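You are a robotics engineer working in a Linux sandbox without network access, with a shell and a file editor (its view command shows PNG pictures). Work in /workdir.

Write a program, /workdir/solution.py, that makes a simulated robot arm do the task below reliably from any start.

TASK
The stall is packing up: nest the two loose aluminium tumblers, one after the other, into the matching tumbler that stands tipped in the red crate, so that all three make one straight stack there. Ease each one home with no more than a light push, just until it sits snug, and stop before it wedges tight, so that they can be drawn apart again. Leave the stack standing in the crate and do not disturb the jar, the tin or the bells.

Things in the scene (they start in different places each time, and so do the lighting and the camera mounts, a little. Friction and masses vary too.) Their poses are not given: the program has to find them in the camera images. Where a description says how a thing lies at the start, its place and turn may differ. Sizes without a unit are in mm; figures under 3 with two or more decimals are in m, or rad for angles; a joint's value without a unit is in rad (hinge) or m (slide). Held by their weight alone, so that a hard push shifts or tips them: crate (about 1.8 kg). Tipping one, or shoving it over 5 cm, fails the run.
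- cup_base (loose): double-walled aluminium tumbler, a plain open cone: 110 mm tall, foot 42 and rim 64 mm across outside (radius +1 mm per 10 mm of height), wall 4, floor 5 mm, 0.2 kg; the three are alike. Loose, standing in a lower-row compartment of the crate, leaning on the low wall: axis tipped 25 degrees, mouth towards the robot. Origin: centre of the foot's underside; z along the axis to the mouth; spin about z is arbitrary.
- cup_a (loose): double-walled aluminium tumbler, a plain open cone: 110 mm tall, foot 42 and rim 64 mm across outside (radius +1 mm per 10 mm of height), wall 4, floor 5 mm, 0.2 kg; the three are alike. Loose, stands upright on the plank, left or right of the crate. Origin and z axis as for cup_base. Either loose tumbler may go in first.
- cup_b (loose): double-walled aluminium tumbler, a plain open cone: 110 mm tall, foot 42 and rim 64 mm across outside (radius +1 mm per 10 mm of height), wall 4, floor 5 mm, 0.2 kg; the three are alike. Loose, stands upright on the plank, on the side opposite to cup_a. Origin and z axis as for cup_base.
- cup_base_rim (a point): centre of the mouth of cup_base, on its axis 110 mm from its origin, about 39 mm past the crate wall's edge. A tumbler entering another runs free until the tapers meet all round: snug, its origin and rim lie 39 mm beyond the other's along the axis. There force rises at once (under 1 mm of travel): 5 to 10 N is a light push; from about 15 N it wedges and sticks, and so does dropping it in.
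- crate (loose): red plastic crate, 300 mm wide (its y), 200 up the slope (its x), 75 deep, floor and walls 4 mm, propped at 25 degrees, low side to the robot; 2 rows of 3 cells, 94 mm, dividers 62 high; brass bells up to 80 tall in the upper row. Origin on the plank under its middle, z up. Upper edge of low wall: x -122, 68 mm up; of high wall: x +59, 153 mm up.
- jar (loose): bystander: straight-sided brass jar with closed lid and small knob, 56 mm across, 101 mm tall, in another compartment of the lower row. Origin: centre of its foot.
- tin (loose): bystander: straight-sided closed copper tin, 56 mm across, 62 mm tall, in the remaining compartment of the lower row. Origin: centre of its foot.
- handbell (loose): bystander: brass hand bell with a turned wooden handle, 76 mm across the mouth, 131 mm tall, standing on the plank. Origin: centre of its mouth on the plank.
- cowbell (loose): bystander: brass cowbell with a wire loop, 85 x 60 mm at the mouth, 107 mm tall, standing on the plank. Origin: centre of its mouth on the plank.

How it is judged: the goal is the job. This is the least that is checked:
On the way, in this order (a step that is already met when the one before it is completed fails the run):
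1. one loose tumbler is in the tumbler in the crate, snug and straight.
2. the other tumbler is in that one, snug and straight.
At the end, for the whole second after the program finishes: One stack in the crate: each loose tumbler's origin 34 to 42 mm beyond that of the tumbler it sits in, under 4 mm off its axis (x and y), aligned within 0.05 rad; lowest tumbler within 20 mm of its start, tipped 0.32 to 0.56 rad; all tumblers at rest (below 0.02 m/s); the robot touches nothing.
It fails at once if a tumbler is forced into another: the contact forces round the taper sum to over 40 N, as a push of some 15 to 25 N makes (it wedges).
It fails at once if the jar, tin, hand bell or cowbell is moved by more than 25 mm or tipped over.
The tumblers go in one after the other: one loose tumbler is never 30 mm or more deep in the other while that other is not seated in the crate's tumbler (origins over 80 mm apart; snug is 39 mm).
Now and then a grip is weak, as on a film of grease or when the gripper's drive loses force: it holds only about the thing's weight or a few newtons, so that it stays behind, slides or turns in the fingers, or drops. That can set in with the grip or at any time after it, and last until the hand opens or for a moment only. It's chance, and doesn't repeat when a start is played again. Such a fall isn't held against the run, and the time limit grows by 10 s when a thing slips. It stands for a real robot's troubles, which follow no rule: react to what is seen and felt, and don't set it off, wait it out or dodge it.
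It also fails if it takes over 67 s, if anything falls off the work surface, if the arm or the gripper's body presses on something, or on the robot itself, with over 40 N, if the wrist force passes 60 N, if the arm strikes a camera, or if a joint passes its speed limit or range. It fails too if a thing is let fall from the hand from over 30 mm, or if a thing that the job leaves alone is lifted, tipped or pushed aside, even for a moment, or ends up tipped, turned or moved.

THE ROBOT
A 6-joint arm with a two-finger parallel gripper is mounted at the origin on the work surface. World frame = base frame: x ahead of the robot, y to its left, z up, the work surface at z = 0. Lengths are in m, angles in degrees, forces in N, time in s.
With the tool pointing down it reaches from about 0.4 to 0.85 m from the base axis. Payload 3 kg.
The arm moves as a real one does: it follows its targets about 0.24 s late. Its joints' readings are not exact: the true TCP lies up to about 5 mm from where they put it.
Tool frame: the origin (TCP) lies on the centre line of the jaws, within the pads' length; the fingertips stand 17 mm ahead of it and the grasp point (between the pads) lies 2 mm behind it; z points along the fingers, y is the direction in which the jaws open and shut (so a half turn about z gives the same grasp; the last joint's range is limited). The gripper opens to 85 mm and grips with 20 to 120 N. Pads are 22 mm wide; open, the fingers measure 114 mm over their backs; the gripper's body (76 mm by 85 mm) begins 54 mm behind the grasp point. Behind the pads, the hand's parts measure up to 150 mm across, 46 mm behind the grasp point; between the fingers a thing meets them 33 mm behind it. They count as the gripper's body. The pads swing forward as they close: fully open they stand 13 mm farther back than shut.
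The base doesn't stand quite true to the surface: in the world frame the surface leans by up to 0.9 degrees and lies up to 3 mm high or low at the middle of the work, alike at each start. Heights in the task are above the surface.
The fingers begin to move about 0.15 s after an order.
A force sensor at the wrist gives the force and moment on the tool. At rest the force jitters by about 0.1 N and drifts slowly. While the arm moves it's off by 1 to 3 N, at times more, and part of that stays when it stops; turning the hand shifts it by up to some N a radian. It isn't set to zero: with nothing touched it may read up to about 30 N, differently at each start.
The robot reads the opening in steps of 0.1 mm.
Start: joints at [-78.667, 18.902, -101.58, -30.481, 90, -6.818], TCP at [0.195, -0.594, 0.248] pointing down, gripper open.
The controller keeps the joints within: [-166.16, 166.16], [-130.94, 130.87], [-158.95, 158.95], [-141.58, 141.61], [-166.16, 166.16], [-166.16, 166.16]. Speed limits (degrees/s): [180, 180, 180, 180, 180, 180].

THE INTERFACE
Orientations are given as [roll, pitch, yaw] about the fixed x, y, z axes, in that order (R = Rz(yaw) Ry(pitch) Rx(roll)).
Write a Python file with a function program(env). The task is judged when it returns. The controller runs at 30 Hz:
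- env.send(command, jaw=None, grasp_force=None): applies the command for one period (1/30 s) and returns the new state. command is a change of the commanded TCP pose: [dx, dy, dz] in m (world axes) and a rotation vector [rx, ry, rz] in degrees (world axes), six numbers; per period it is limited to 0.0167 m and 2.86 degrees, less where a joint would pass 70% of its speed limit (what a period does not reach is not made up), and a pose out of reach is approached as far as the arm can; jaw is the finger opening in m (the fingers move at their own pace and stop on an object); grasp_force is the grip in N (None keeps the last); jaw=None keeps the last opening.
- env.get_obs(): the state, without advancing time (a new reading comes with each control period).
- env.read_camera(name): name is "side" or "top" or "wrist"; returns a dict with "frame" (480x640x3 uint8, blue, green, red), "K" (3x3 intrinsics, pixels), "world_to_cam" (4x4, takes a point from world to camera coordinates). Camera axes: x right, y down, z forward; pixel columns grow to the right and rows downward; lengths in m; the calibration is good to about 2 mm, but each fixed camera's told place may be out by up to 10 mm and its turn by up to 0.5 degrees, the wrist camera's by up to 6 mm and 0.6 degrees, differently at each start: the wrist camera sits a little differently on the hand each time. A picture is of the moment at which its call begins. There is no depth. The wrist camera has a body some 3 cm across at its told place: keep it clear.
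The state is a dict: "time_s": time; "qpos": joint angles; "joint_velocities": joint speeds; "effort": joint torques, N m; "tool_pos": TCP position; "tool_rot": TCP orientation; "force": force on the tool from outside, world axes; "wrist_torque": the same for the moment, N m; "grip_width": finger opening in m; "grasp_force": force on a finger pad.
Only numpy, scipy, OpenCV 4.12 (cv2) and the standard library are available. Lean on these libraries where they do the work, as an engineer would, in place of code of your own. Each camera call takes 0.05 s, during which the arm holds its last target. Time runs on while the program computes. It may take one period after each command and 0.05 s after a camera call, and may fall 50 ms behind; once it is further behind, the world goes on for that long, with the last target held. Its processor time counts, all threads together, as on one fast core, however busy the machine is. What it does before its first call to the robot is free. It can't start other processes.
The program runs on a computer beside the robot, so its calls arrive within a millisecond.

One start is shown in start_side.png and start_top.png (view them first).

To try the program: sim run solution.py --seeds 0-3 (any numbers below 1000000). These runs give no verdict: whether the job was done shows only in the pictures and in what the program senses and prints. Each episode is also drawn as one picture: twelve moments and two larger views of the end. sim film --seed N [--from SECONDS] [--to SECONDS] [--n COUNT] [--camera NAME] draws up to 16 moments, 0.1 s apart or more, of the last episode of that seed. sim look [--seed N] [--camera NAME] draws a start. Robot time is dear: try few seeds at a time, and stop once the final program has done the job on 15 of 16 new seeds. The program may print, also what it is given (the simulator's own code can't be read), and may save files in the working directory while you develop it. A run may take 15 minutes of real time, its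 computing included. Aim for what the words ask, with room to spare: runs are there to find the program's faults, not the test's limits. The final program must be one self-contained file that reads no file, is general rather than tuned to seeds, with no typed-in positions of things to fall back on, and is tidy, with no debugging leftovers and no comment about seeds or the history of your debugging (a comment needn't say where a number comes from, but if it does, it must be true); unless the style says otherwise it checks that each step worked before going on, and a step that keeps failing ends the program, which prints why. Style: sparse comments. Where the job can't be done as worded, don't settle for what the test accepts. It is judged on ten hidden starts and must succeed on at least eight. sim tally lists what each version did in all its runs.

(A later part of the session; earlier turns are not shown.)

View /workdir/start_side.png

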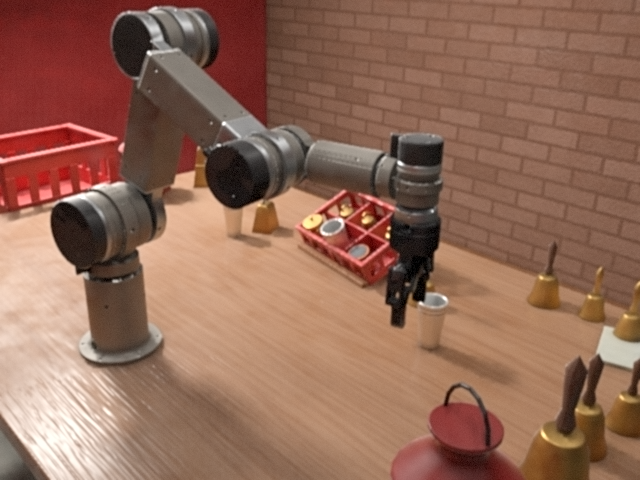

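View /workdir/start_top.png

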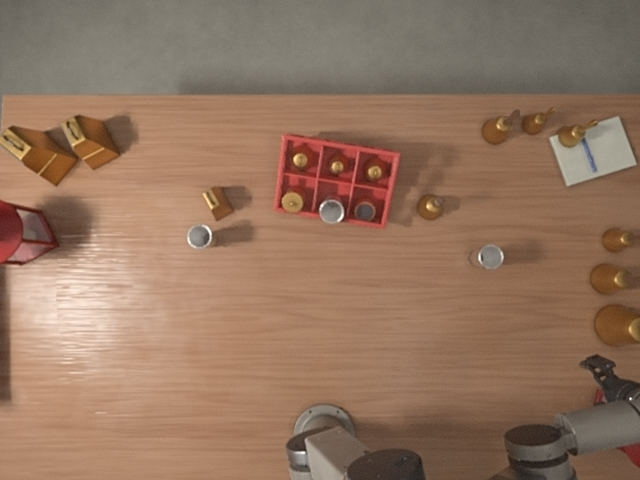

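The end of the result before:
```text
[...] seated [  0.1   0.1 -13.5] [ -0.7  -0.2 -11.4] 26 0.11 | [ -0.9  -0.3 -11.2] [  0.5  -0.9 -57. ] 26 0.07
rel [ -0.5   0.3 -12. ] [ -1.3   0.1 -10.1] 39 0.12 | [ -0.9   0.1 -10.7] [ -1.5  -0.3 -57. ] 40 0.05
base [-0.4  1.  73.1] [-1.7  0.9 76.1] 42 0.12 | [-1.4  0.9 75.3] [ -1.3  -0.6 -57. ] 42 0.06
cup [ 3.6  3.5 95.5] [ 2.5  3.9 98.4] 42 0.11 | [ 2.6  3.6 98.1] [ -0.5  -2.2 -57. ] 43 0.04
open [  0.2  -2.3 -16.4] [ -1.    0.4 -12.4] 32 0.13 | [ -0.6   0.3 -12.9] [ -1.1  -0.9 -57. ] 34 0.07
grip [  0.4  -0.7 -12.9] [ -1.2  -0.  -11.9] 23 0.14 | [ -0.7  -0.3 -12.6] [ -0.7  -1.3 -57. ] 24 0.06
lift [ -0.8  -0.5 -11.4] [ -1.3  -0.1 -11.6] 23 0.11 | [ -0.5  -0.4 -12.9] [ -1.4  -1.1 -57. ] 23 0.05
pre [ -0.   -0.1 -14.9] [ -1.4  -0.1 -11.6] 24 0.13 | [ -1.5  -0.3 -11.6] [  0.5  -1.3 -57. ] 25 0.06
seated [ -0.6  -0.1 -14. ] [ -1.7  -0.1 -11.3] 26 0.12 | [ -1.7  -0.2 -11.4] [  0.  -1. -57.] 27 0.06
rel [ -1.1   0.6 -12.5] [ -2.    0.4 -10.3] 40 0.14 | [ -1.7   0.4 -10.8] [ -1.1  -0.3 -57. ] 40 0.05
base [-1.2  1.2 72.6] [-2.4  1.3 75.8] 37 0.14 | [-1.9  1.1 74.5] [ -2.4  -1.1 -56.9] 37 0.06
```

```bash
cd /workdir; cat > solution.py <<'E'
"""Nest the two loose tumblers into the one that stands tipped in the crate."""
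from collections import deque, namedtuple

import cv2
import numpy as np
from scipy.optimize import least_squares
from scipy.spatial.transform import Rotation as Rot

cv2.setNumThreads(1)

DT = 1 / 30
UP = np.array([0.0, 0.0, 1.0])

HEIGHT, FLOOR, RIM_R, BEAD_R, PITCH = 0.110, 0.005, 0.030, 0.002, 0.039
CRATE_TILT = np.radians(25)
CRATE_SECTION = [(-0.122, 0.068), (0.059, 0.153), (0.091, 0.085), (-0.090, 0.0)]
BASE_RIM_X, BASE_RIM_Z = -0.109, 0.117

OPEN, SHUT, GRIP = 0.085, 0.045, 50
PAD_HALF, OPEN_TIP = 0.0098, 0.004
RIM_IN_HAND = np.array([0.0, 0.0, -0.013])
RIM_IN_VIEW = np.array([0.045, 0.0, 0.090])  # from here the camera sees the tumbler's floor
PUSH = 5.5

PLAN_CELL, PLAN_ORIGIN, PLAN_SHAPE = 0.002, np.array([0.2, -0.62]), (330, 620)

Cup = namedtuple("Cup", "rim axis")


class Failure(Exception):
    """The job cannot go on."""


class Retry(Exception):
    """A step went wrong and may be tried again."""


def unit(v):
    return v / np.linalg.norm(v, axis=-1, keepdims=True)


def angle(a, b):
    return np.arccos(np.clip(a @ b, -1, 1))


def across(v, axis):
    return v - (v @ axis) * axis


def basis(n):
    u = unit(np.cross(n, np.eye(3)[np.argmin(abs(n))]))
    return u, np.cross(n, u)


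def swing(a, b):
    return Rot.align_vectors([b], [a])[0]


def pointing_down(yaw):
    return Rot.from_euler("xyz", [np.pi, 0, yaw])


def annulus(size, inner, outer):
    d = np.hypot(*np.mgrid[-size:size + 1, -size:size + 1])
    mask = ((d >= inner) & (d < outer)).astype(np.float32)
    return mask / mask.sum()


class View:
    """One picture with its calibration."""

    def __init__(self, shot, shift=0.0):
        self.frame, self.K = shot["frame"], np.asarray(shot["K"])
        T = np.asarray(shot["world_to_cam"])
        self.R = T[:3, :3]
        self.eye = -self.R.T @ T[:3, 3] + shift

    def project(self, points):
        q = (points - self.eye) @ (self.K @ self.R).T
        return q[..., :2] / q[..., 2:]

    def on_level(self, pixel, z):
        ray = self.R.T @ np.linalg.solve(self.K, [*pixel, 1.0])
        return self.eye + ray * (z - self.eye[2]) / ray[2]

    def sample(self, points, image=None):
        image = self.frame if image is None else image
        uv = self.project(points).astype(np.float32)
        return cv2.remap(image, uv, None, cv2.INTER_LINEAR,
                         borderMode=cv2.BORDER_REPLICATE).astype(np.float32)

    def patch(self, centre, normal, size, cell):
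        u, v = basis(normal)
        a, b = np.mgrid[-size:size + 1, -size:size + 1] * cell
        points = centre + a[..., None] * u + b[..., None] * v
        return points, self.sample(points) + 1

    def plan(self, z):
        xy = np.indices(PLAN_SHAPE).transpose(1, 2, 0) * PLAN_CELL + PLAN_ORIGIN
        points = np.dstack([xy, np.full(PLAN_SHAPE, z)])
        return points, self.sample(points) + 1


# ---- overhead camera

def is_red(image):
    b, g, r = cv2.split(image)
    return (g < 0.56 * r) & (b > 0.8 * g) & (r > 45)


def crate_corners(x, y, yaw):
    corners = [[a, b, h] for a, h in CRATE_SECTION for b in (-0.15, 0.15)]
    return Rot.from_euler("z", yaw).apply(corners) + [x, y, 0]


def find_crate(top):
    """Fit the crate's outline to the red patches; returns its origin and rotation."""
    red = is_red(cv2.GaussianBlur(top.frame, (3, 3), 0).astype(np.float32))
    turns = np.linspace(0, 2 * np.pi, 48, endpoint=False)
    ways = np.array([np.cos(turns), np.sin(turns)])
    fits = []
    for contour in cv2.findContours(red.astype(np.uint8), cv2.RETR_EXTERNAL, cv2.CHAIN_APPROX_SIMPLE)[0]:
        hull = cv2.convexHull(contour)[:, 0]
        middle = top.on_level(hull.mean(0), 0.1)
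        if cv2.contourArea(hull) < 4000 or np.hypot(*middle[:2]) > 0.95:
            continue
        extent = (hull @ ways).max(0) + 0.5
        fits += [least_squares(lambda v: (top.project(crate_corners(*v)) @ ways).max(0) - extent,
                               [*middle[:2], yaw], loss="soft_l1", max_nfev=20) for yaw in (-0.5, 0.5)]
    if not fits:
        raise Failure("the crate is not in view")
    x, y, yaw = min(fits, key=lambda f: f.cost).x
    return np.array([x, y, 0.0]), Rot.from_euler("z", yaw)


def find_mouths(top):
    """Centres of the grey discs of a tumbler's size at rim height, best first."""
    points, image = top.plan(HEIGHT)
    grey = np.clip((image[..., 0] / image[..., 2] - 0.65) / 0.3, 0, 1)
    score = cv2.filter2D(grey, -1, (annulus(24, 0, 15.5) + annulus(24, 12.5, 15.5)) / 2 - annulus(24, 17.5, 23))
    score[np.hypot(points[..., 0], points[..., 1]) > 0.88] = 0
    found = []
    while True:
        _, best, _, (j, i) = cv2.minMaxLoc(score)
        if best < 0.4:
            return found
        found.append(points[i, j])
        cv2.circle(score, (j, i), 25, 0, -1)


def clearance_map(top):
    """Distance on the plank to the nearest brass or red thing."""
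    image = cv2.GaussianBlur(top.plan(0.04)[1], (5, 5), 0)
    ratio = image[..., 0] / image[..., 2]
    solid = ((ratio < 0.75 * np.median(ratio)) | is_red(image)).astype(np.uint8)
    solid = cv2.morphologyEx(solid, cv2.MORPH_OPEN, np.ones((5, 5), np.uint8))
    return cv2.distanceTransform(1 - solid, cv2.DIST_L2, 5) * PLAN_CELL


def clearance(room, points):
    cells = np.rint((points[..., :2] - PLAN_ORIGIN) / PLAN_CELL).astype(int)
    cells = np.clip(cells, 0, np.array(PLAN_SHAPE) - 1)
    return room[cells[..., 0], cells[..., 1]]


# ---- wrist camera

def mount_shift(view, pos, rot, gap):
    """Offset of the wrist camera from its told place, from the outline of the open pads."""
    edges, outward = [], []
    for side in (-1, 1):
        y = side * gap / 2
        for a, b, count, out in (
                ([0.007, y, 0], [-0.007, y, 0], 10, [0, -side, 0]),
                ([-PAD_HALF, y, -0.003], [-PAD_HALF, y, -0.02], 10, [-0.7, -0.7 * side, 0]),
                ([PAD_HALF, y + side * 0.001, 0], [PAD_HALF, y + side * 0.006, 0], 6, [0.8, 0, 0.6])):
            edges.append(np.linspace(a, b, count) + [0, 0, OPEN_TIP])
            outward.append(np.tile(out, (count, 1)))
    edges, outward = pos + rot.apply(np.vstack(edges)), rot.apply(np.vstack(outward))
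    image = np.log(cv2.GaussianBlur(view.frame[..., 2].astype(np.float32), (0, 0), 1) + 30)
    grid = np.mgrid[-4:5, -4:5, -4:5].reshape(3, -1).T
    shift = np.zeros(3)
    for step in (0.002, 0.0008, 0.0003, 0.0001):
        trials = shift + step * grid
        at, out = edges - trials[:, None], max(0.8 * step, 0.0005) * outward
        contrast = (view.sample(at + out, image) - view.sample(at - out, image)).mean(1)
        shift = trials[contrast.argmax()]
    if contrast.max() < 0.15:
        raise Failure("the wrist camera does not see the fingers")
    return rot.inv().apply(shift)


def locate_rim(view, cup, reach):
    points, image = view.patch(cup.rim, cup.axis, int(reach * 1000) + 40, 0.001)
    grey = np.clip((image[..., 0] / image[..., 2] - 0.7) / 0.25, 0, 1)
    score = (cv2.filter2D(grey, -1, annulus(40, 20, 31) - annulus(40, 34, 40))
             + cv2.filter2D(image[..., 0] / 255, -1, annulus(40, 28, 32) - annulus(40, 22, 26)))
    j, i = cv2.minMaxLoc(score[40:-40, 40:-40])[3]
    return points[i + 40, j + 40]


def rim_rays(view, cup, span):
    """Sight lines to where the grey rim meets the coloured background, one per sector."""
    u, v = basis(cup.axis)
    turns = (np.arange(288) + 0.5) * 2 * np.pi / 288
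    spokes = np.cos(turns)[:, None] * u + np.sin(turns)[:, None] * v
    count = int(span / 1e-4) + 16
    radii = RIM_R + BEAD_R + 1e-4 * np.arange(-count, count + 1)
    profile = view.sample(cup.rim + radii[:, None] * spokes[:, None]).reshape(48, 6, -1, 3).mean(1)
    x = np.arange(-15, 16)
    kernel = x * np.exp(-x ** 2 / 72)
    rise = cv2.filter2D(profile[..., 2] - profile[..., 0], -1, kernel[None] / kernel[16:].sum())[:, 15:-15]
    at = rise.argmax(1)
    inside = profile[np.arange(48), at]
    points = cup.rim + radii[at + 15, None] * unit(spokes.reshape(48, 6, 3).mean(1))
    pixels = view.project(points)
    good = ((rise.max(1) > 12) & (at > 0) & (at < rise.shape[1] - 1) & (inside[:, 0] > 0.8 * inside[:, 2])
            & (pixels > 5).all(1) & (pixels < [634, 474]).all(1))
    return points[good] - view.eye


def fit_rim(view, cup, reach, free_axis=False):
    """Pose of the rim near a guess, or None if no rim is there."""
    cup = Cup(locate_rim(view, cup, reach), cup.axis)
    for span in (0.005, 0.003, 0.002):
        rays = rim_rays(view, cup, span)
        if len(rays) < 12:
            return None
        tilts = 0.03 * np.array(basis(cup.axis))

        def moved(x):
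            return Cup(cup.rim + x[:3] * 1e-3, unit(cup.axis + x[3:] @ tilts) if free_axis else cup.axis)

        def miss_mm(x):
            rim, axis = moved(x)
            q = view.eye - rim + rays * ((rim - view.eye) @ axis / (rays @ axis))[:, None]
            slant = np.hypot(1, (unit(q) * rays).sum(1) / (rays @ axis))
            return ((np.linalg.norm(q, axis=1) - RIM_R) / slant - BEAD_R) * 1e3

        fit = least_squares(miss_mm, np.zeros(5 if free_axis else 3), loss="cauchy",
                            f_scale=0.3, max_nfev=12, ftol=1e-3)
        cup = moved(fit.x)
    return cup if (abs(fit.fun) < 0.5).sum() >= 14 else None


def fit_axis(view, cup):
    """Refine the axis from the dark ring around the tumbler's floor."""
    points, image = view.patch(cup.rim - (HEIGHT - FLOOR) * cup.axis, cup.axis, 44 + 24, 0.0005)
    score = cv2.filter2D(np.log(image[..., 1]), -1, annulus(44, 37, 42) - annulus(44, 30, 35))
    _, best, _, (j, i) = cv2.minMaxLoc(score[44:-44, 44:-44])
    return Cup(cup.rim, unit(cup.rim - points[i + 44, j + 44])) if best > 0.05 else cup


# ---- arm

class Arm:
    """Keeps the commanded pose and moves it smoothly."""

    def __init__(self, env):
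        self.env = env
        self.obs = env.get_obs()
        self.p, self.R = self.pos, self.rot
        self.forces = deque([self.obs["force"]], maxlen=6)
        self.shift = mount_shift(View(env.read_camera("wrist")), self.pos, self.rot, self.obs["grip_width"])

    @property
    def pos(self):
        return np.array(self.obs["tool_pos"])

    @property
    def rot(self):
        return Rot.from_euler("xyz", self.obs["tool_rot"], degrees=True)

    def force(self, count=6):
        return np.mean(list(self.forces)[-count:], axis=0)

    def step(self, p=None, R=None, **hand):
        dp = np.zeros(3) if p is None else p - self.p
        dr = np.zeros(3) if R is None else (R * self.R.inv()).as_rotvec(degrees=True)
        scale = max(1, np.linalg.norm(dp) / 0.0165, np.linalg.norm(dr) / 2.8)
        self.obs = self.env.send(np.r_[dp, dr] / scale, **hand)
        self.p, self.R = self.p + dp / scale, Rot.from_rotvec(dr / scale, degrees=True) * self.R
        self.forces.append(self.obs["force"])

    def wait(self, seconds, **hand):
        for _ in range(max(1, round(seconds / DT))):
            self.step(**hand)

    def move(self, *poses, speed=0.42, turn=75, watch=None):
        """Pass through (position, rotation) poses, rounding the corners."""
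        legs, p, R, end, last = [], self.p, self.R, 0.0, 0.0
        for goal, aim in poses:
            dp, dr = goal - p, (aim * R.inv()).as_rotvec()
            span = 1.5 * max(np.linalg.norm(dp) / speed, np.degrees(np.linalg.norm(dr)) / turn,
                             0.75 * np.sqrt(np.linalg.norm(dp)) + 0.1)
            start = end - 0.4 * min(span, last)
            legs.append((start, span, dp, dr))
            p, R, end, last = goal, aim, start + span, span
        p0, R0 = self.p, self.R
        for t in np.arange(DT, end + 2 * DT, DT):
            p, R = p0, R0
            for start, span, dp, dr in legs:
                s = np.clip((t - start) / span, 0, 1)
                s = s * s * (3 - 2 * s)
                p, R = p + s * dp, Rot.from_rotvec(s * dr) * R
            self.step(p, R)
            if watch:
                watch()

    def settle(self):
        """Wait for the arm to stop, and make up what the controller cut from the move."""
        for _ in range(3):
            self.wait(0.3)
            for _ in range(20):
                if abs(np.asarray(self.obs["joint_velocities"])).max() < 0.8:
                    break
                self.step()
            if np.linalg.norm(self.pos - self.p) < 0.003 and (self.rot * self.R.inv()).magnitude() < 0.01:
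                return
            goal = self.p, self.R
            self.p, self.R = self.pos, self.rot
            self.move(goal)
        raise Failure("the arm cannot reach its pose")

    def look(self):
        return View(self.env.read_camera("wrist"), self.rot.apply(self.shift))


# ---- the job

class Job:
    def __init__(self, env):
        self.env = env
        top = View(env.read_camera("top"))
        self.arm = Arm(env)
        self.crate, self.crate_rot = find_crate(top)
        self.room = clearance_map(top)
        inside, self.loose = [], []
        for mouth in find_mouths(top):
            (inside if self.over_crate(mouth) else self.loose).append(mouth)
        if not inside or len(self.loose) < 2:
            raise Failure("the three tumblers are not all in view")
        self.loose = sorted(self.loose[:2], key=lambda mouth: mouth[1])
        axis = self.crate_rot.apply([-np.sin(CRATE_TILT), 0, np.cos(CRATE_TILT)])
        self.stack = Cup(top.on_level(top.project(inside[0]), BASE_RIM_Z), axis)
        # The jaws open up and down the slope, so the tumbler's weight cannot swing it between the pads.
        self.stack_yaw = self.crate_rot.as_rotvec()[2] - np.pi / 2
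        self.stack_rot = swing(UP, axis) * pointing_down(self.stack_yaw)

    def over_crate(self, point, margin=0.0):
        x, y, _ = self.crate_rot.inv().apply(point - self.crate)
        return -0.135 - margin < x < 0.09 + margin and abs(y) < 0.15 + margin

    def inspect(self, guess, rot, *via):
        """Look into a tumbler with the empty hand."""
        self.arm.move(*via, (guess.rim - rot.apply(RIM_IN_VIEW), rot))
        self.arm.settle()
        view = self.arm.look()
        cup = fit_rim(view, guess, 0.03)
        return cup and fit_axis(view, cup)

    def grasp_yaw(self, rim):
        bearing = np.arctan2(rim[1], rim[0])
        yaws = self.stack_yaw + np.radians(np.arange(-100, 125, 5))
        yaws = yaws[abs(yaws - bearing) < np.radians(140)]
        jaws = np.c_[-np.sin(yaws), np.cos(yaws), 0 * yaws]
        room = clearance(self.room, rim + np.array([-0.07, -0.05, 0.05, 0.07])[:, None, None] * jaws).min(0)
        return yaws[np.argmax(np.minimum(room, 0.04) - 0.004 * abs(yaws - self.stack_yaw))]

    def held(self):
        """Pose of the held tumbler in the tool frame."""
        arm = self.arm
        guess = Cup(arm.pos + arm.rot.apply(RIM_IN_HAND), arm.rot.apply(-UP))
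        cup = fit_rim(arm.look(), guess, 0.02, free_axis=True)
        if cup is None:
            raise Retry("no tumbler is seen in the hand")
        cup = Cup(arm.rot.inv().apply(cup.rim - arm.pos), arm.rot.inv().apply(cup.axis))
        print("held", round(arm.obs["time_s"], 1), cup.rim * 1e3, cup.axis * 57, arm.obs["grip_width"], arm.obs["grasp_force"])  #D
        return cup

    def feel_grip(self):
        if self.arm.obs["grip_width"] < 0.055:
            raise Retry("the tumbler slipped out")

    def pick(self, mouth):
        arm = self.arm
        rot = pointing_down(self.grasp_yaw(mouth))
        cup = self.inspect(Cup(mouth, UP), rot)
        if cup is None:
            raise Retry("no tumbler stands where it was seen")
        print("cup", cup.rim * 1e3, cup.axis * 57, (cup.rim - mouth) * 1e3, rot.as_euler("xyz", degrees=True)[2])  #D
        grasp = cup.rim - rot.apply(RIM_IN_HAND)
        arm.move((grasp + 0.06 * UP, rot), (grasp, rot), speed=0.2)
        arm.settle()
        for jaw in np.r_[np.linspace(0.072, 0.062, 10), np.full(8, SHUT)]:
            arm.step(jaw=jaw, grasp_force=20)
        self.feel_grip()
        arm.move((grasp + 0.012 * UP, rot), watch=self.feel_grip)
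        arm.wait(0.35, grasp_force=GRIP)
        self.held()

    def carry(self):
        arm, stack = self.arm, self.stack
        entry = stack.rim + (HEIGHT + 0.015) * stack.axis - self.stack_rot.apply(RIM_IN_HAND)
        above = np.r_[arm.p[:2], stack.rim[2] + HEIGHT + 0.03]
        arm.move((above, arm.R), (entry, self.stack_rot), speed=0.35, watch=self.feel_grip)
        arm.settle()

    def seat(self):
        arm, stack = self.arm, self.stack
        cup = self.held()
        rot = swing(self.stack_rot.apply(cup.axis), stack.axis) * self.stack_rot
        sag = arm.pos - arm.p
        snug = stack.rim + PITCH * stack.axis - rot.apply(cup.rim) - across(sag, stack.axis)
        zero = arm.force()

        def feel():
            self.feel_grip()
            if np.linalg.norm(arm.force(2) - zero) > 7:
                raise Retry("the tumbler met something on its way in")

        arm.move((snug + 0.08 * stack.axis, rot), (snug + 0.010 * stack.axis, rot), speed=0.08, watch=feel)
        arm.wait(0.2)
        n = 0  #D
        while True:
            load = arm.force(3) - zero
            push, side = load @ stack.axis, across(load, stack.axis)
            left = (arm.pos - snug) @ stack.axis
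            n += 1  #D
            if n % 4 == 0: print("  ", round(arm.obs["time_s"], 2), rot.inv().apply(arm.pos - snug) * 1e3, rot.inv().apply(load))  #D
            if push > PUSH or left < -0.006:
                break
            give = side * max(0.0, 1 - 0.8 / np.linalg.norm(side))
            speed = np.interp(push, [1.5, PUSH], [0.004, 0.001])
            arm.step(arm.p + DT * (0.0004 * give - speed * stack.axis))
            self.feel_grip()
        arm.wait(0.3)
        print("seated", rot.inv().apply(arm.pos - snug) * 1e3, rot.inv().apply(arm.force(3) - zero))  #D
        self.held()  #D

    def release(self):
        arm = self.arm
        arm.wait(0.55, jaw=OPEN)
        guess = Cup(self.stack.rim + PITCH * self.stack.axis, self.stack.axis)
        top = self.inspect(guess, self.stack_rot, (arm.p + 0.06 * guess.axis, arm.R))
        print("step", self.stack_rot.inv().apply(top.rim - self.stack.rim) * 1e3, self.stack_rot.inv().apply(top.axis) * 57)  #D
        self.stack = top

    def run(self):
        self.stack = self.inspect(self.stack, self.stack_rot)
        if self.stack is None:
            raise Failure("the tumbler in the crate is not seen")
        print("base", self.stack.rim * 1e3, self.stack_rot.inv().apply(self.stack.axis) * 57, self.arm.shift * 1e3)  #D
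        for mouth in self.loose:
            self.pick(mouth)
            self.carry()
            self.seat()
            self.release()


def program(env):
    try:
        Job(env).run()
    except (Failure, Retry) as why:
        print("Stopped:", why)
        Arm.wait  #D
        for _ in range(45): env.send(np.zeros(6))  #D
        env.read_camera("top"); env.read_camera("wrist"); env.read_camera("side")  #D
E
cat > wrap.txt <<'E'

import pickle as _pk
np.set_printoptions(precision=1, suppress=True)
_program = program
class _Env:
    def __init__(s, e): s.e = e; s.log = []; s.S = []; s.o = None
    def get_obs(s): s.o = s.e.get_obs(); return s.o
    def send(s, c, **k):
        s.o = s.e.send(c, **k); s.log.append(dict(s.o, cmd=c, **{'k_' + a: b for a, b in k.items()})); return s.o
    def read_camera(s, n):
        c = s.e.read_camera(n); s.S.append((n, s.o, c)); return c
def program(env):
    e = _Env(env)
    try: _program(e)
    finally:
        name = 'd/r_%d.pk' % abs(e.S[0][2]['world_to_cam'][:3, 3].sum() * 1e5)
        q = np.array([l['qpos'] for l in e.log]); print(name, 'qmin', q.min(0)[2:], 'qmax', q.max(0)[2:])
        _pk.dump(dict(S=e.S, log=e.log), open(name, 'wb'))
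E
cat > go.sh <<'E'
cat solution.py wrap.txt > dev.py; sim run dev.py --seeds $1
E
sh go.sh 5-6
```

```text
seed 5: ran (25.97 s, 0.12 s of it while the program computed)
  peaks (forces smoothed over 0.04 s; joint_speed as a share of its limit): {'wrist_N': 9.87, 'joint_speed': 0.48}
  printed:
    base [549.2  85.7 113.1] [  0.3  -0.5 -57. ] [-4.5 -1.9 -0.6]
    cup [ 501.  -294.2  108.2] [ 0.8  0.5 57. ] [-1.  -4.2 -1.8] -86.74600156434538
    held 8.2 [ -2.1  -0.1 -12.5] [ -0.4  -0.  -57. ] 0.06143799999999999 54.51184861245565
    held 10.8 [ -2.1  -0.2 -12.4] [ -0.6  -0.3 -57. ] 0.06143799999999999 54.590352351078764
       12.68 [  1.2  -0.6 -11. ] [-0.1 -0.4 -0.8]
       12.82 [  1.2  -0.6 -10.5] [-0.3 -0.5 -1.1]
       12.95 [  1.2  -0.6 -10. ] [-0.3 -0.5 -1.3]
       13.08 [ 1.  -0.6 -9.4] [-0.4 -1.  -1.4]
       13.22 [ 0.4 -0.6 -9. ] [ 0.2 -1.1 -1.3]
       13.35 [ 0.1 -0.6 -8.4] [ 0.3 -1.8 -1.6]
       13.48 [ 0.  -0.6 -7.9] [ 0.5 -2.2 -2. ]
       13.62 [-0.  -0.6 -7.4] [ 0.4 -2.3 -2.2]
       13.75 [ 0.  -0.7 -6.9] [ 0.6 -2.7 -2.3]
       13.88 [ 0.  -0.7 -6.4] [ 0.4 -2.9 -2.5]
       14.02 [ 0.1 -0.8 -5.9] [ 0.4 -3.2 -2.6]
       14.15 [ 0.1 -0.8 -5.4] [ 0.3 -2.9 -2.8]
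       14.28 [ 0.1 -0.9 -5. ] [ 0.1 -2.8 -2.5]
       14.42 [ 0.1 -1.  -4.6] [-0.  -2.6 -2.4]
       14.55 [ 0.1 -1.1 -4.1] [-0.2 -2.2 -2.5]
       14.68 [ 0.2 -1.2 -3.7] [-0.3 -2.  -2.4]
       14.82 [ 0.2 -1.2 -3.2] [-0.3 -1.5 -2.4]
       14.95 [ 0.2 -1.3 -2.8] [-0.4 -1.3 -2.6]
       15.08 [ 0.2 -1.4 -2.4] [-0.6 -1.1 -2.7]
       15.22 [ 0.2 -1.4 -2. ] [-0.5 -0.7 -2.8]
       15.35 [ 0.5 -1.5 -1.6] [-0.5 -0.6 -2.7]
       15.48 [ 0.5 -1.5 -1.2] [-0.6 -0.6 -2.8]
       15.62 [ 0.5 -1.5 -0.8] [-0.7 -0.6 -3.2]
       15.75 [-0.  -1.5 -0.4] [-0.3 -0.8 -3.4]
       15.88 [-0.  -1.5 -0.1] [-0.4 -1.  -4.4]
    seated [-0.  -1.7  0.4] [ -1.2   0.2 -10.7]
    held 16.3 [ -2.2  -0.2 -12.3] [ -1.   -0.8 -57. ] 0.06143799999999999 55.31951334269252
    step [  0.2  -0.5 -38.1] [  0.3  -1.1 -57. ]
    cup [473.2 322.4 103.8] [ 0.5  0.8 57. ] [-0.8 -3.6 -6.2] -91.74600156434536
    held 22.6 [-2.2  0.1 -3.8] [ -1.3   0.9 -57. ] 0.062967 6.09642809140496
    Stopped: the tumbler slipped out
    d/r_172653.pk qmin [-154.3 -114.9   86.3   -6.8] qmax [-101.6  -30.5  100.1  122.6]
seed 6: ran (30.87 s, 0.12 s of it while the program computed)
  peaks (forces smoothed over 0.04 s; joint_speed as a share of its limit): {'wrist_N': 9.65, 'joint_speed': 0.6}
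  printed:
    base [494.3   5.  113.7] [ -1.6   0.2 -57. ] [-0.5 -2.4  6.5]
    cup [ 400.4 -244.9  108.1] [ 0.3  0.3 57. ] [-1.6  1.1 -1.9] -111.3188212206913
    held 8.3 [ -1.9   0.1 -12.9] [  0.8  -0.5 -57. ] 0.06157699999999999 54.57833248190582
    held 10.7 [ -1.1  -0.1 -14. ] [ -0.6  -1.1 -57. ] 0.06157699999999999 54.671568078920245
       12.51 [ -0.6  -0.1 -10.3] [ 0.1 -0.  -0.4]
       12.64 [-0.5 -0.3 -9.7] [ 0.3 -0.  -0.6]
       12.78 [-0.5 -0.4 -9.2] [ 0.   0.6 -0.7]
       12.91 [-0.4 -0.4 -8.7] [-0.3  0.8 -0.6]
       13.04 [-0.4 -0.5 -8.1] [-0.3  0.7 -0.5]
       13.18 [-0.3 -0.5 -7.6] [-0.5  0.6 -0.6]
       13.31 [-0.3 -0.4 -7.1] [-0.2  0.9 -0.8]
       13.44 [-0.3 -0.5 -6.6] [-0.5  1.3 -1.8]
       13.57 [-0.3 -0.4 -6.1] [-0.8  1.6 -3.1]
       13.71 [-0.3 -0.4 -5.6] [-0.6  1.9 -4.9]
    seated [-0.3 -0.4 -5. ] [-0.7  2.5 -8. ]
    held 14.1 [ -1.6  -0.  -13.5] [  1.5  -1.2 -57. ] 0.06157699999999999 55.22414359264076
    step [ -1.1   0.3 -39.4] [ -1.9   0.2 -57. ]
    cup [543.3 413.8 102.3] [ 0.   0.8 57. ] [ 5.3 -0.2 -7.7] -56.31882122069131
    held 20.9 [ -2.    0.  -12.5] [  1.2  -1.3 -57. ] 0.06157699999999999 54.568493412807584
    held 23.8 [ -1.2  -0.1 -13.6] [ -0.5  -1.7 -57. ] 0.06157699999999999 54.681799658574164
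       25.69 [ -0.    0.1 -10.2] [-0.1 -0.1  0.5]
       25.82 [-0.3 -0.2 -9.7] [-0.1 -0.4  0.3]
       25.96 [-0.4 -0.4 -9.2] [-0.  -0.   0.2]
       26.09 [-0.4 -0.5 -8.7] [-0.1  0.2 -0.2]
       26.23 [-0.4 -0.5 -8.1] [-0.1  0.4 -0.1]
       26.36 [-0.3 -0.5 -7.6] [-0.2  0.6 -0.1]
       26.49 [-0.3 -0.5 -7.1] [-0.2  0.5 -0.2]
       26.62 [-0.3 -0.5 -6.5] [-0.2  0.4 -0.5]
       26.76 [-0.3 -0.5 -6. ] [-0.3  0.2 -0.8]
       26.89 [-0.3 -0.5 -5.5] [-0.3  0.3 -1.4]
       27.02 [-0.2 -0.5 -5. ] [-0.3  0.7 -3.4]
       27.16 [-0.2 -0.6 -4.6] [-0.1  1.  -6.1]
    seated [-0.2 -0.6 -4.1] [-0.1  1.4 -9.8]
    held 27.5 [ -1.2  -0.1 -13.6] [  0.3  -1.9 -57. ] 0.06157699999999999 55.38625960238278
    step [  0.2   0.7 -40.4] [ -2.2   0.7 -57. ]
    d/r_168472.pk qmin [-158.7 -131.2   88.2   -6.8] qmax [-91.  -26.6 101.8  92.2]
seed 5 drawn, picture: /workdir/pics/film_7_5.png
seed 6 drawn, picture: /workdir/pics/film_7_6.png
2 run
```

```bash
cd /workdir; cat > kin.py <<'E'
import pickle,numpy as np
from scipy.spatial.transform import Rotation as Rot
np.set_printoptions(precision=4,suppress=True,linewidth=200)
L=pickle.load(open('d/r_168472.pk','rb'))['log']+pickle.load(open('d/r_172653.pk','rb'))['log']
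from scipy.optimize import least_squares
q=np.radians([l['qpos'] for l in L]);P=np.array([l['tool_pos'] for l in L]);Z=Rot.from_euler('xyz',[l['tool_rot'] for l in L],degrees=True).apply([0,0,1])
def fk(x):
    d1,a2,a3,d4,d5,d6=x
    t2=q[:,1];t3=t2-q[:,2];t4=t3+q[:,3]
    r=a2*np.sin(t2)+a3*np.sin(t3)+d5*np.sin(t4);z=d1+a2*np.cos(t2)+a3*np.cos(t3)+d5*np.cos(t4)
    c,s=np.cos(q[:,0]),np.sin(q[:,0])
    return np.c_[r*c-d4*s,r*s+d4*c,z]+d6*Z
f=least_squares(lambda x:(fk(x)-P).ravel(),[.2,.4,.4,.1,.1,.3]);print(f.x,abs(f.fun).max())
for l in L[:930:12]: print(round(l['time_s'],1),l['qpos'].round(0),l['tool_pos'].round(3))
E
python3 kin.py
```

View /workdir/pics/film_7_6.png

```text
[0.2755 0.3619 0.3148 0.0742 0.232  0.2099] 4.440892098500626e-16
0.2 [ -79.   19. -102.  -30.   90.   -7.] [ 0.195 -0.594  0.248]
0.6 [ -78.   17. -104.  -31.   91.   -6.] [ 0.199 -0.578  0.247]
1.0 [ -74.    9. -117.  -36.   94.    0.] [ 0.233 -0.497  0.241]
1.4 [ -65.   -4. -135.  -44.   98.   13.] [ 0.288 -0.365  0.231]
1.8 [ -48.  -10. -152.  -61.  102.   34.] [ 0.351 -0.214  0.219]
2.2 [ -26.    3. -158.  -89.  100.   59.] [ 0.412 -0.077  0.214]
2.6 [ -10.   17. -157. -107.   96.   77.] [0.444 0.019 0.206]
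3.0 [  -6.   21. -155. -111.   94.   82.] [0.455 0.045 0.203]
3.4 [  -5.   22. -155. -112.   94.   82.] [0.456 0.047 0.203]
3.8 [  -5.   24. -156. -115.   94.   82.] [0.452 0.048 0.199]
4.3 [  -5.   23. -156. -114.   94.   82.] [0.45  0.046 0.198]
4.7 [ -19.    7. -151.  -82.   94.   79.] [ 0.44  -0.055  0.192]
5.1 [ -32.    2. -138.  -51.   91.   77.] [ 0.423 -0.178  0.193]
5.5 [ -35.    2. -135.  -47.   90.   76.] [ 0.419 -0.201  0.198]
5.9 [ -35.    2. -135.  -47.   90.   76.] [ 0.418 -0.207  0.199]
6.3 [ -40.   12. -138.  -60.   90.   72.] [ 0.407 -0.241  0.152]
6.7 [ -40.   22. -140.  -73.   90.   71.] [ 0.403 -0.247  0.103]
7.1 [ -40.   23. -140.  -74.   90.   71.] [ 0.401 -0.245  0.096]
7.5 [ -40.   24. -140.  -74.   90.   71.] [ 0.401 -0.245  0.095]
7.9 [ -40.   23. -140.  -74.   90.   71.] [ 0.401 -0.245  0.096]
8.3 [ -40.   21. -140.  -71.   90.   71.] [ 0.399 -0.243  0.104]
8.8 [ -40.   15. -139.  -64.   90.   71.] [ 0.401 -0.245  0.133]
9.2 [ -39.   -3. -133.  -42.   91.   71.] [ 0.405 -0.231  0.233]
9.6 [ -28.   -5. -146.  -63.   95.   71.] [ 0.428 -0.125  0.236]
10.0 [ -15.   11. -155.  -99.   96.   75.] [ 0.448 -0.022  0.221]
10.4 [ -12.   16. -157. -107.   96.   76.] [0.448 0.002 0.217]
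10.8 [ -12.   16. -157. -108.   96.   76.] [0.447 0.006 0.215]
11.2 [ -12.   22. -157. -115.   96.   76.] [0.45  0.006 0.206]
11.6 [ -11.   31. -156. -122.   96.   77.] [0.457 0.007 0.184]
12.0 [ -11.   39. -153. -128.   96.   77.] [0.47  0.007 0.158]
12.4 [ -11.   43. -151. -130.   95.   77.] [0.478 0.005 0.146]
12.8 [ -11.   44. -151. -131.   95.   77.] [0.48  0.005 0.144]
13.2 [ -11.   44. -151. -131.   95.   77.] [0.48  0.005 0.143]
13.6 [ -11.   45. -150. -131.   95.   77.] [0.481 0.005 0.142]
14.0 [ -11.   45. -150. -131.   95.   77.] [0.481 0.005 0.141]
14.5 [ -11.   45. -150. -131.   95.   77.] [0.482 0.005 0.141]
14.9 [ -11.   45. -150. -131.   95.   77.] [0.482 0.005 0.143]
15.3 [ -10.   26. -155. -118.   95.   78.] [0.46  0.016 0.198]
15.7 [  -6.   12. -157. -104.   94.   82.] [0.441 0.045 0.23 ]
16.1 [  -5.   11. -157. -103.   94.   82.] [0.438 0.048 0.231]
16.5 [  -1.   10. -155.  -98.   92.   84.] [0.44  0.075 0.226]
16.9 [  15.   10. -140.  -76.   89.   90.] [0.467 0.194 0.219]
17.3 [  28.   20. -115.  -51.   88.   92.] [0.497 0.346 0.21 ]
17.7 [ 34.  29. -96. -36.  89.  92.] [0.511 0.438 0.203]
18.1 [ 35.  31. -93. -34.  90.  92.] [0.513 0.451 0.2  ]
18.6 [ 35.  32. -93. -35.  90.  91.] [0.516 0.451 0.195]
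19.0 [ 32.  37. -96. -43.  90.  88.] [0.54  0.421 0.14 ]
19.4 [ 31.  42. -97. -50.  90.  87.] [0.543 0.415 0.093]
19.8 [ 31.  43. -97. -50.  90.  87.] [0.544 0.414 0.089]
20.2 [ 31.  43. -97. -50.  90.  87.] [0.544 0.414 0.089]
20.6 [ 31.  43. -97. -50.  90.  87.] [0.543 0.414 0.09 ]
21.0 [ 31.  41. -97. -49.  90.  87.] [0.543 0.413 0.099]
21.4 [ 31.  36. -96. -42.  90.  87.] [0.544 0.414 0.145]
21.8 [ 30.  25. -91. -27.  90.  87.] [0.542 0.403 0.26 ]
22.2 [  25.   14. -107.  -36.   89.   88.] [0.52  0.324 0.282]
22.6 [  14.    3. -130.  -57.   89.   86.] [0.488 0.197 0.27 ]
23.0 [  -1.   -1. -148.  -78.   93.   80.] [0.454 0.077 0.258]
23.4 [ -11.   -0. -156.  -90.   96.   76.] [0.435 0.014 0.255]
23.8 [ -12.    0. -157.  -92.   97.   75.] [0.43  0.007 0.251]
24.3 [ -12.    5. -158.  -99.   96.   75.] [0.432 0.005 0.247]
24.7 [ -12.   14. -159. -109.   96.   76.] [0.439 0.002 0.23 ]
25.1 [ -12.   25. -158. -119.   96.   76.] [0.449 0.002 0.202]
25.5 [ -12.   33. -156. -125.   95.   76.] [0.459 0.002 0.183]
25.9 [ -11.   34. -155. -126.   95.   77.] [0.462 0.004 0.181]
26.3 [ -11.   35. -155. -126.   95.   77.] [0.463 0.004 0.179]
26.7 [ -11.   35. -155. -126.   95.   77.] [0.464 0.004 0.178]
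27.1 [ -11.   36. -155. -127.   95.   77.] [0.464 0.004 0.177]
27.5 [ -11.   36. -155. -127.   95.   77.] [0.465 0.004 0.176]
27.9 [ -11.   36. -155. -127.   95.   77.] [0.465 0.004 0.176]
28.3 [ -11.   34. -155. -126.   95.   77.] [0.465 0.004 0.183]
28.7 [  -9.    8. -157. -101.   95.   79.] [0.439 0.023 0.243]
29.1 [  -6.   -5. -157.  -87.   94.   81.] [0.421 0.047 0.264]
0.2 [ -79.   19. -102.  -30.   90.   -7.] [ 0.195 -0.594  0.248]
0.7 [ -78.   17. -104.  -31.   90.   -6.] [ 0.199 -0.58   0.247]
1.1 [ -74.   10. -115.  -35.   93.   -1.] [ 0.232 -0.508  0.243]
1.4 [ -65.   -2. -132.  -42.   97.   11.] [ 0.286 -0.387  0.235]
1.9 [ -49.   -9. -147.  -55.  100.   31.] [ 0.352 -0.24   0.224]
2.2 [ -27.   -1. -154.  -79.   99.   56.] [ 0.419 -0.091  0.217]
```

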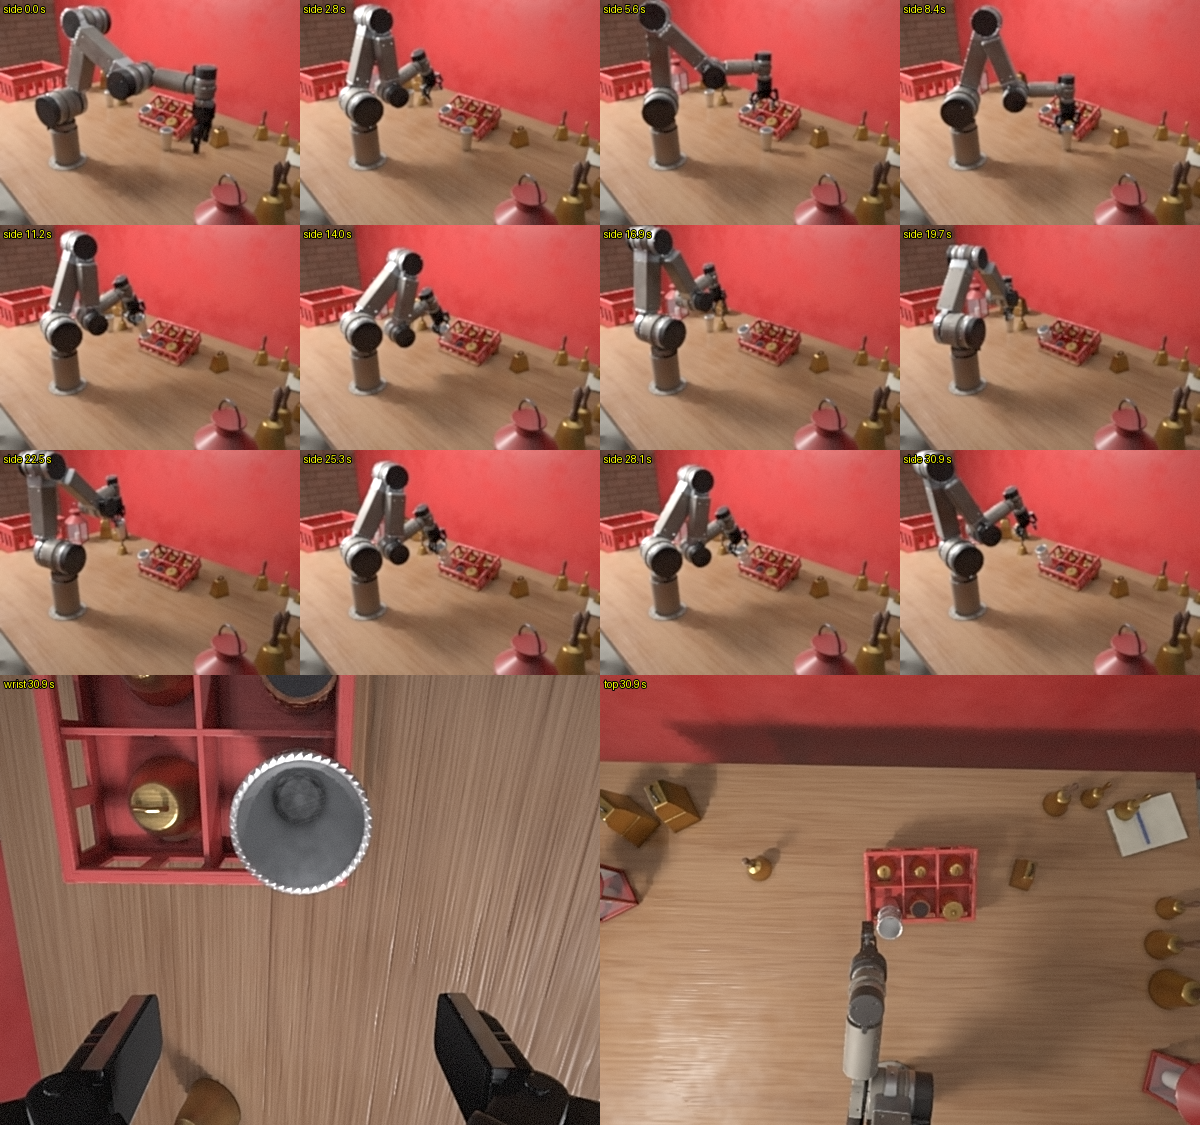

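```bash
cd /workdir; cat > ik.py <<'E'
from solution import *
np.set_printoptions(precision=0,suppress=True,linewidth=200)
def ik(p,R):
    d1,a2,a3,d4,d5,d6=.2755,.3619,.3148,.0742,.232,.2099
    z=R.apply(UP); w=p-d6*z; r=np.sqrt(w[0]**2+w[1]**2-d4**2); q1=np.arctan2(w[1],w[0])-np.arctan2(d4,r)
    zr=z[0]*np.cos(q1)+z[1]*np.sin(q1); t4=np.arctan2(zr,z[2])-np.pi/2
    t4=(t4+np.pi/2)%(2*np.pi)-np.pi/2
    r-=d5*np.sin(t4); h=w[2]-d1-d5*np.cos(t4)
    c=(r*r+h*h-a2*a2-a3*a3)/(2*a2*a3); e=np.arccos(np.clip(c,-1,1))
    t2=np.arctan2(r,h)-np.arctan2(a3*np.sin(e),a2+a3*np.cos(e))
    return np.degrees([q1,t2,-e,t4-t2-e])
if __name__=='__main__':
  print(ik(np.array([.1945,-.5937,.2477]),pointing_down(0)))
  for rim,yaw in (([.494,0],0),([.47,0],0),([.45,0],0),([.44,.0],.6),([.44,.1],-.6),([.66,.1],0)):
    for b in (0,8,12,15,20):
        ax=Rot.from_euler('z',yaw).apply([-np.sin(CRATE_TILT),0,np.cos(CRATE_TILT)])
        R=swing(UP,ax)*pointing_down(yaw)*Rot.from_euler('y',-b,degrees=True)
        Q=np.array([ik(np.r_[rim,.115]+s*ax,R) for s in np.arange(.02,.17,.01)])
        print(rim,yaw,b,np.degrees(angle(R.apply(UP),-UP)).round(),Q.min(0)[2:])
E
python3 ik.py
```

```text
[ -79.   19. -102.  -31.]
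[0.494, 0] 0 0 25.0 [-157. -129.]
[0.494, 0] 0 8 17.0 [-151. -106.]
[0.494, 0] 0 12 13.0 [-148.  -95.]
[0.494, 0] 0 15 10.0 [-146.  -87.]
[0.494, 0] 0 20 5.0 [-141.  -74.]
[0.47, 0] 0 0 25.0 [-161. -135.]
[0.47, 0] 0 8 17.0 [-155. -111.]
[0.47, 0] 0 12 13.0 [-152.  -99.]
[0.47, 0] 0 15 10.0 [-150.  -90.]
[0.47, 0] 0 20 5.0 [-145.  -77.]
[0.45, 0] 0 0 25.0 [-165. -142.]
[0.45, 0] 0 8 17.0 [-159. -115.]
[0.45, 0] 0 12 13.0 [-156. -102.]
[0.45, 0] 0 15 10.0 [-153.  -93.]
[0.45, 0] 0 20 5.0 [-149.  -79.]
[0.44, 0.0] 0.6 0 25.0 [-161. -120.]
[0.44, 0.0] 0.6 8 17.0 [-156. -101.]
[0.44, 0.0] 0.6 12 13.0 [-154.  -92.]
[0.44, 0.0] 0.6 15 10.0 [-152.  -85.]
[0.44, 0.0] 0.6 20 5.0 [-149.  -75.]
[0.44, 0.1] -0.6 0 25.0 [-155. -118.]
[0.44, 0.1] -0.6 8 17.0 [-152. -101.]
[0.44, 0.1] -0.6 12 13.0 [-150.  -92.]
[0.44, 0.1] -0.6 15 10.0 [-149.  -85.]
[0.44, 0.1] -0.6 20 5.0 [-146.  -75.]
[0.66, 0.1] 0 0 25.0 [-127.  -97.]
[0.66, 0.1] 0 8 17.0 [-121.  -81.]
[0.66, 0.1] 0 12 13.0 [-118.  -73.]
[0.66, 0.1] 0 15 10.0 [-115.  -67.]
[0.66, 0.1] 0 20 5.0 [-111.  -57.]
```

```bash
cd /workdir; python3 -c "
import cv2,numpy as np,pickle,glob
D=pickle.load(open('d/r_172653.pk','rb'))
np.set_printoptions(precision=1,suppress=True)
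for l in D['log']:
  if 21<l['time_s']<23.4: print(round(l['time_s'],2),l['tool_pos']*1e3,l['force'],round(l['grip_width']*1e3,1),round(l['grasp_force'],1),l.get('k_jaw'))
"
```

```text
21.03 [473.  324.2  93.8] [ 2.3 -8.5 -0.8] 84.9 0.0 None
21.07 [473.  323.9  93.3] [ 2.6 -8.2 -0.9] 84.9 0.0 None
21.1 [473.1 323.6  92.9] [ 2.6 -8.3 -1. ] 84.9 0.0 None
21.13 [473.2 323.4  92.6] [ 2.9 -8.7 -1.3] 84.9 0.0 None
21.17 [473.2 323.2  92.3] [ 2.9 -8.7 -1.1] 84.9 0.0 None
21.2 [473.2 323.   92.1] [ 2.8 -8.7 -1. ] 84.9 0.0 None
21.23 [473.3 322.8  92. ] [ 3.  -8.5 -1.3] 84.9 0.0 None
21.27 [473.3 322.7  91.9] [ 2.9 -8.3 -1. ] 84.9 0.0 None
21.3 [473.3 322.6  91.8] [ 3.  -8.3 -1.1] 84.9 0.0 None
21.33 [473.3 322.5  91.7] [ 3.  -8.2 -1. ] 84.9 0.0 0.072
21.37 [473.3 322.5  91.6] [ 2.9 -8.1 -1. ] 84.9 0.0 0.07088888888888889
21.4 [473.3 322.4  91.6] [ 2.9 -8.2 -1.2] 84.9 0.0 0.06977777777777777
21.43 [473.3 322.4  91.5] [ 2.8 -8.4 -1.2] 84.9 0.0 0.06866666666666667
21.47 [473.3 322.4  91.5] [ 2.7 -8.2 -1.6] 83.7 0.0 0.06755555555555555
21.5 [473.3 322.3  91.5] [ 2.7 -8.2 -1.2] 79.5 0.0 0.06644444444444444
21.53 [473.3 322.3  91.5] [ 2.7 -8.3 -1.2] 75.1 0.0 0.06533333333333333
21.57 [473.3 322.3  91.4] [ 2.8 -8.2 -1.2] 70.5 0.0 0.06422222222222222
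21.6 [473.3 322.3  91.4] [ 2.5 -8.3 -1.2] 68.1 0.0 0.06311111111111112
21.63 [473.3 322.3  91.4] [ 2.9 -8.3 -1.3] 66.9 0.0 0.062
21.67 [473.3 322.3  91.4] [ 2.7 -8.2 -1.2] 65.7 0.0 0.045
21.7 [473.3 322.3  91.4] [ 2.7 -8.4 -1.4] 64.6 0.0 0.045
21.73 [473.3 322.3  91.4] [ 2.7 -8.3 -0.7] 63.5 0.9 0.045
21.77 [473.4 322.3  91.5] [ 0.1 -8.7  9.4] 62.5 16.5 0.045
21.8 [473.5 322.4  91.7] [-0.7 -8.4  7.1] 62.4 19.9 0.045
21.83 [473.5 322.4  91.7] [-0.9 -8.5  7. ] 62.4 19.9 0.045
21.87 [473.5 322.4  91.7] [-1.  -8.5  6.9] 62.4 19.9 0.045
21.9 [473.5 322.4  91.7] [-1.  -8.6  7. ] 62.4 19.9 0.045
21.93 [473.5 322.4  91.7] [-1.1 -8.5  7.1] 62.4 19.9 None
21.97 [473.5 322.4  91.7] [-1.1 -8.7  7.1] 62.4 19.9 None
22.0 [473.5 322.3  91.6] [ 2.4 -8.8 -2.4] 62.4 21.4 None
22.03 [473.5 322.3  91.6] [ 2.6 -8.4 -2.1] 62.4 21.4 None
22.07 [473.5 322.3  91.6] [ 2.5 -8.4 -2.5] 62.7 9.9 None
22.1 [473.5 322.3  91.6] [ 2.7 -8.3 -2.1] 63.0 7.8 None
22.13 [473.5 322.3  91.6] [ 2.5 -8.  -2.7] 63.0 6.8 None
22.17 [473.2 322.2  92. ] [ 2.8 -8.1 -2.6] 63.0 6.6 None
22.2 [472.8 322.   92.6] [ 3.5 -8.2 -2.3] 63.0 6.5 None
22.23 [472.5 321.9  93.7] [ 3.2 -7.6 -2.2] 63.0 6.5 None
22.27 [472.3 321.8  94.9] [ 2.7 -7.8 -1.3] 63.0 6.4 None
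22.3 [472.2 321.7  96.1] [ 2.9 -7.5 -2.1] 63.0 6.4 None
22.33 [472.1 321.6  97.2] [ 2.4 -7.7 -1.8] 63.0 6.3 None
22.37 [472.  321.6  98.1] [ 2.7 -8.  -1.5] 63.0 6.3 None
22.4 [472.  321.6  98.9] [ 2.7 -7.9 -1.4] 63.0 6.2 None
22.43 [471.9 321.5  99.5] [ 2.6 -8.1 -1.5] 63.0 6.2 None
22.47 [471.9 321.5 100. ] [ 2.6 -8.2 -2. ] 63.0 6.2 None
22.5 [471.8 321.5 100.4] [ 2.2 -8.6 -1.9] 63.0 6.1 None
22.53 [471.8 321.5 100.7] [ 2.4 -8.6 -2.1] 63.0 6.1 None
22.57 [471.8 321.5 101. ] [ 2.5 -8.6 -2.1] 63.0 6.1 None
22.65 [471.7 321.5 101.4] [ 2.4 -8.1 -1.9] 63.0 6.1 None
22.68 [471.7 321.4 101.5] [ 2.3 -8.1 -2.1] 63.0 6.1 None
22.72 [471.7 321.4 101.7] [ 2.4 -8.1 -2.2] 63.0 6.1 None
22.75 [471.9 321.5 102.2] [ 2.8 -8.3 -2.6] 63.0 6.0 None
22.78 [472.1 321.7 103.2] [ 2.5 -8.1 -2.2] 63.0 6.0 None
22.82 [472.3 321.8 104.8] [ 2.4 -8.1 -2.8] 63.0 5.9 None
22.85 [472.5 321.8 107.1] [ 2.  -8.3 -3.1] 63.0 5.8 None
22.88 [472.6 321.9 110.3] [ 1.9 -8.  -3.5] 63.0 5.6 None
22.92 [472.8 322.  114.4] [ 1.5 -7.6 -2.8] 63.0 5.4 None
22.95 [472.9 322.1 119.4] [ 1.8 -7.1 -3.7] 62.8 4.9 None
22.98 [473.1 322.2 125.4] [ 2.3 -7.4 -3.6] 58.1 0.0 None
23.02 [473.4 322.3 132.2] [ 3.  -8.  -3.5] 53.1 0.0 None
23.05 [473.6 322.4 139.9] [ 2.8 -8.3 -3.3] 48.1 0.0 None
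23.08 [473.9 322.5 148.3] [ 3.8 -8.1 -2.9] 45.3 0.0 None
23.12 [474.2 322.7 156.7] [ 2.5 -8.7 -0.9] 45.0 0.0 None
23.15 [474.4 322.8 164.5] [ 1.  -7.6 -1.4] 45.0 0.0 None
23.18 [474.4 322.8 171.1] [ 1.7 -7.4 -1.2] 45.0 0.0 None
23.22 [474.3 322.8 176.7] [ 1.  -8.4 -0.1] 45.0 0.0 None
23.25 [474.2 322.7 181.1] [ 0.7 -8.1 -0.5] 45.0 0.0 None
23.28 [474.  322.6 184.6] [ 0.5 -7.5 -1.6] 45.0 0.0 None
23.32 [473.8 322.5 187.4] [ 1.2 -7.6 -1.9] 45.0 0.0 None
23.35 [473.6 322.4 189.5] [ 2.  -8.4 -0.9] 45.0 0.0 None
23.38 [473.5 322.4 191.2] [ 2.2 -8.7 -0.9] 45.0 0.0 None
```

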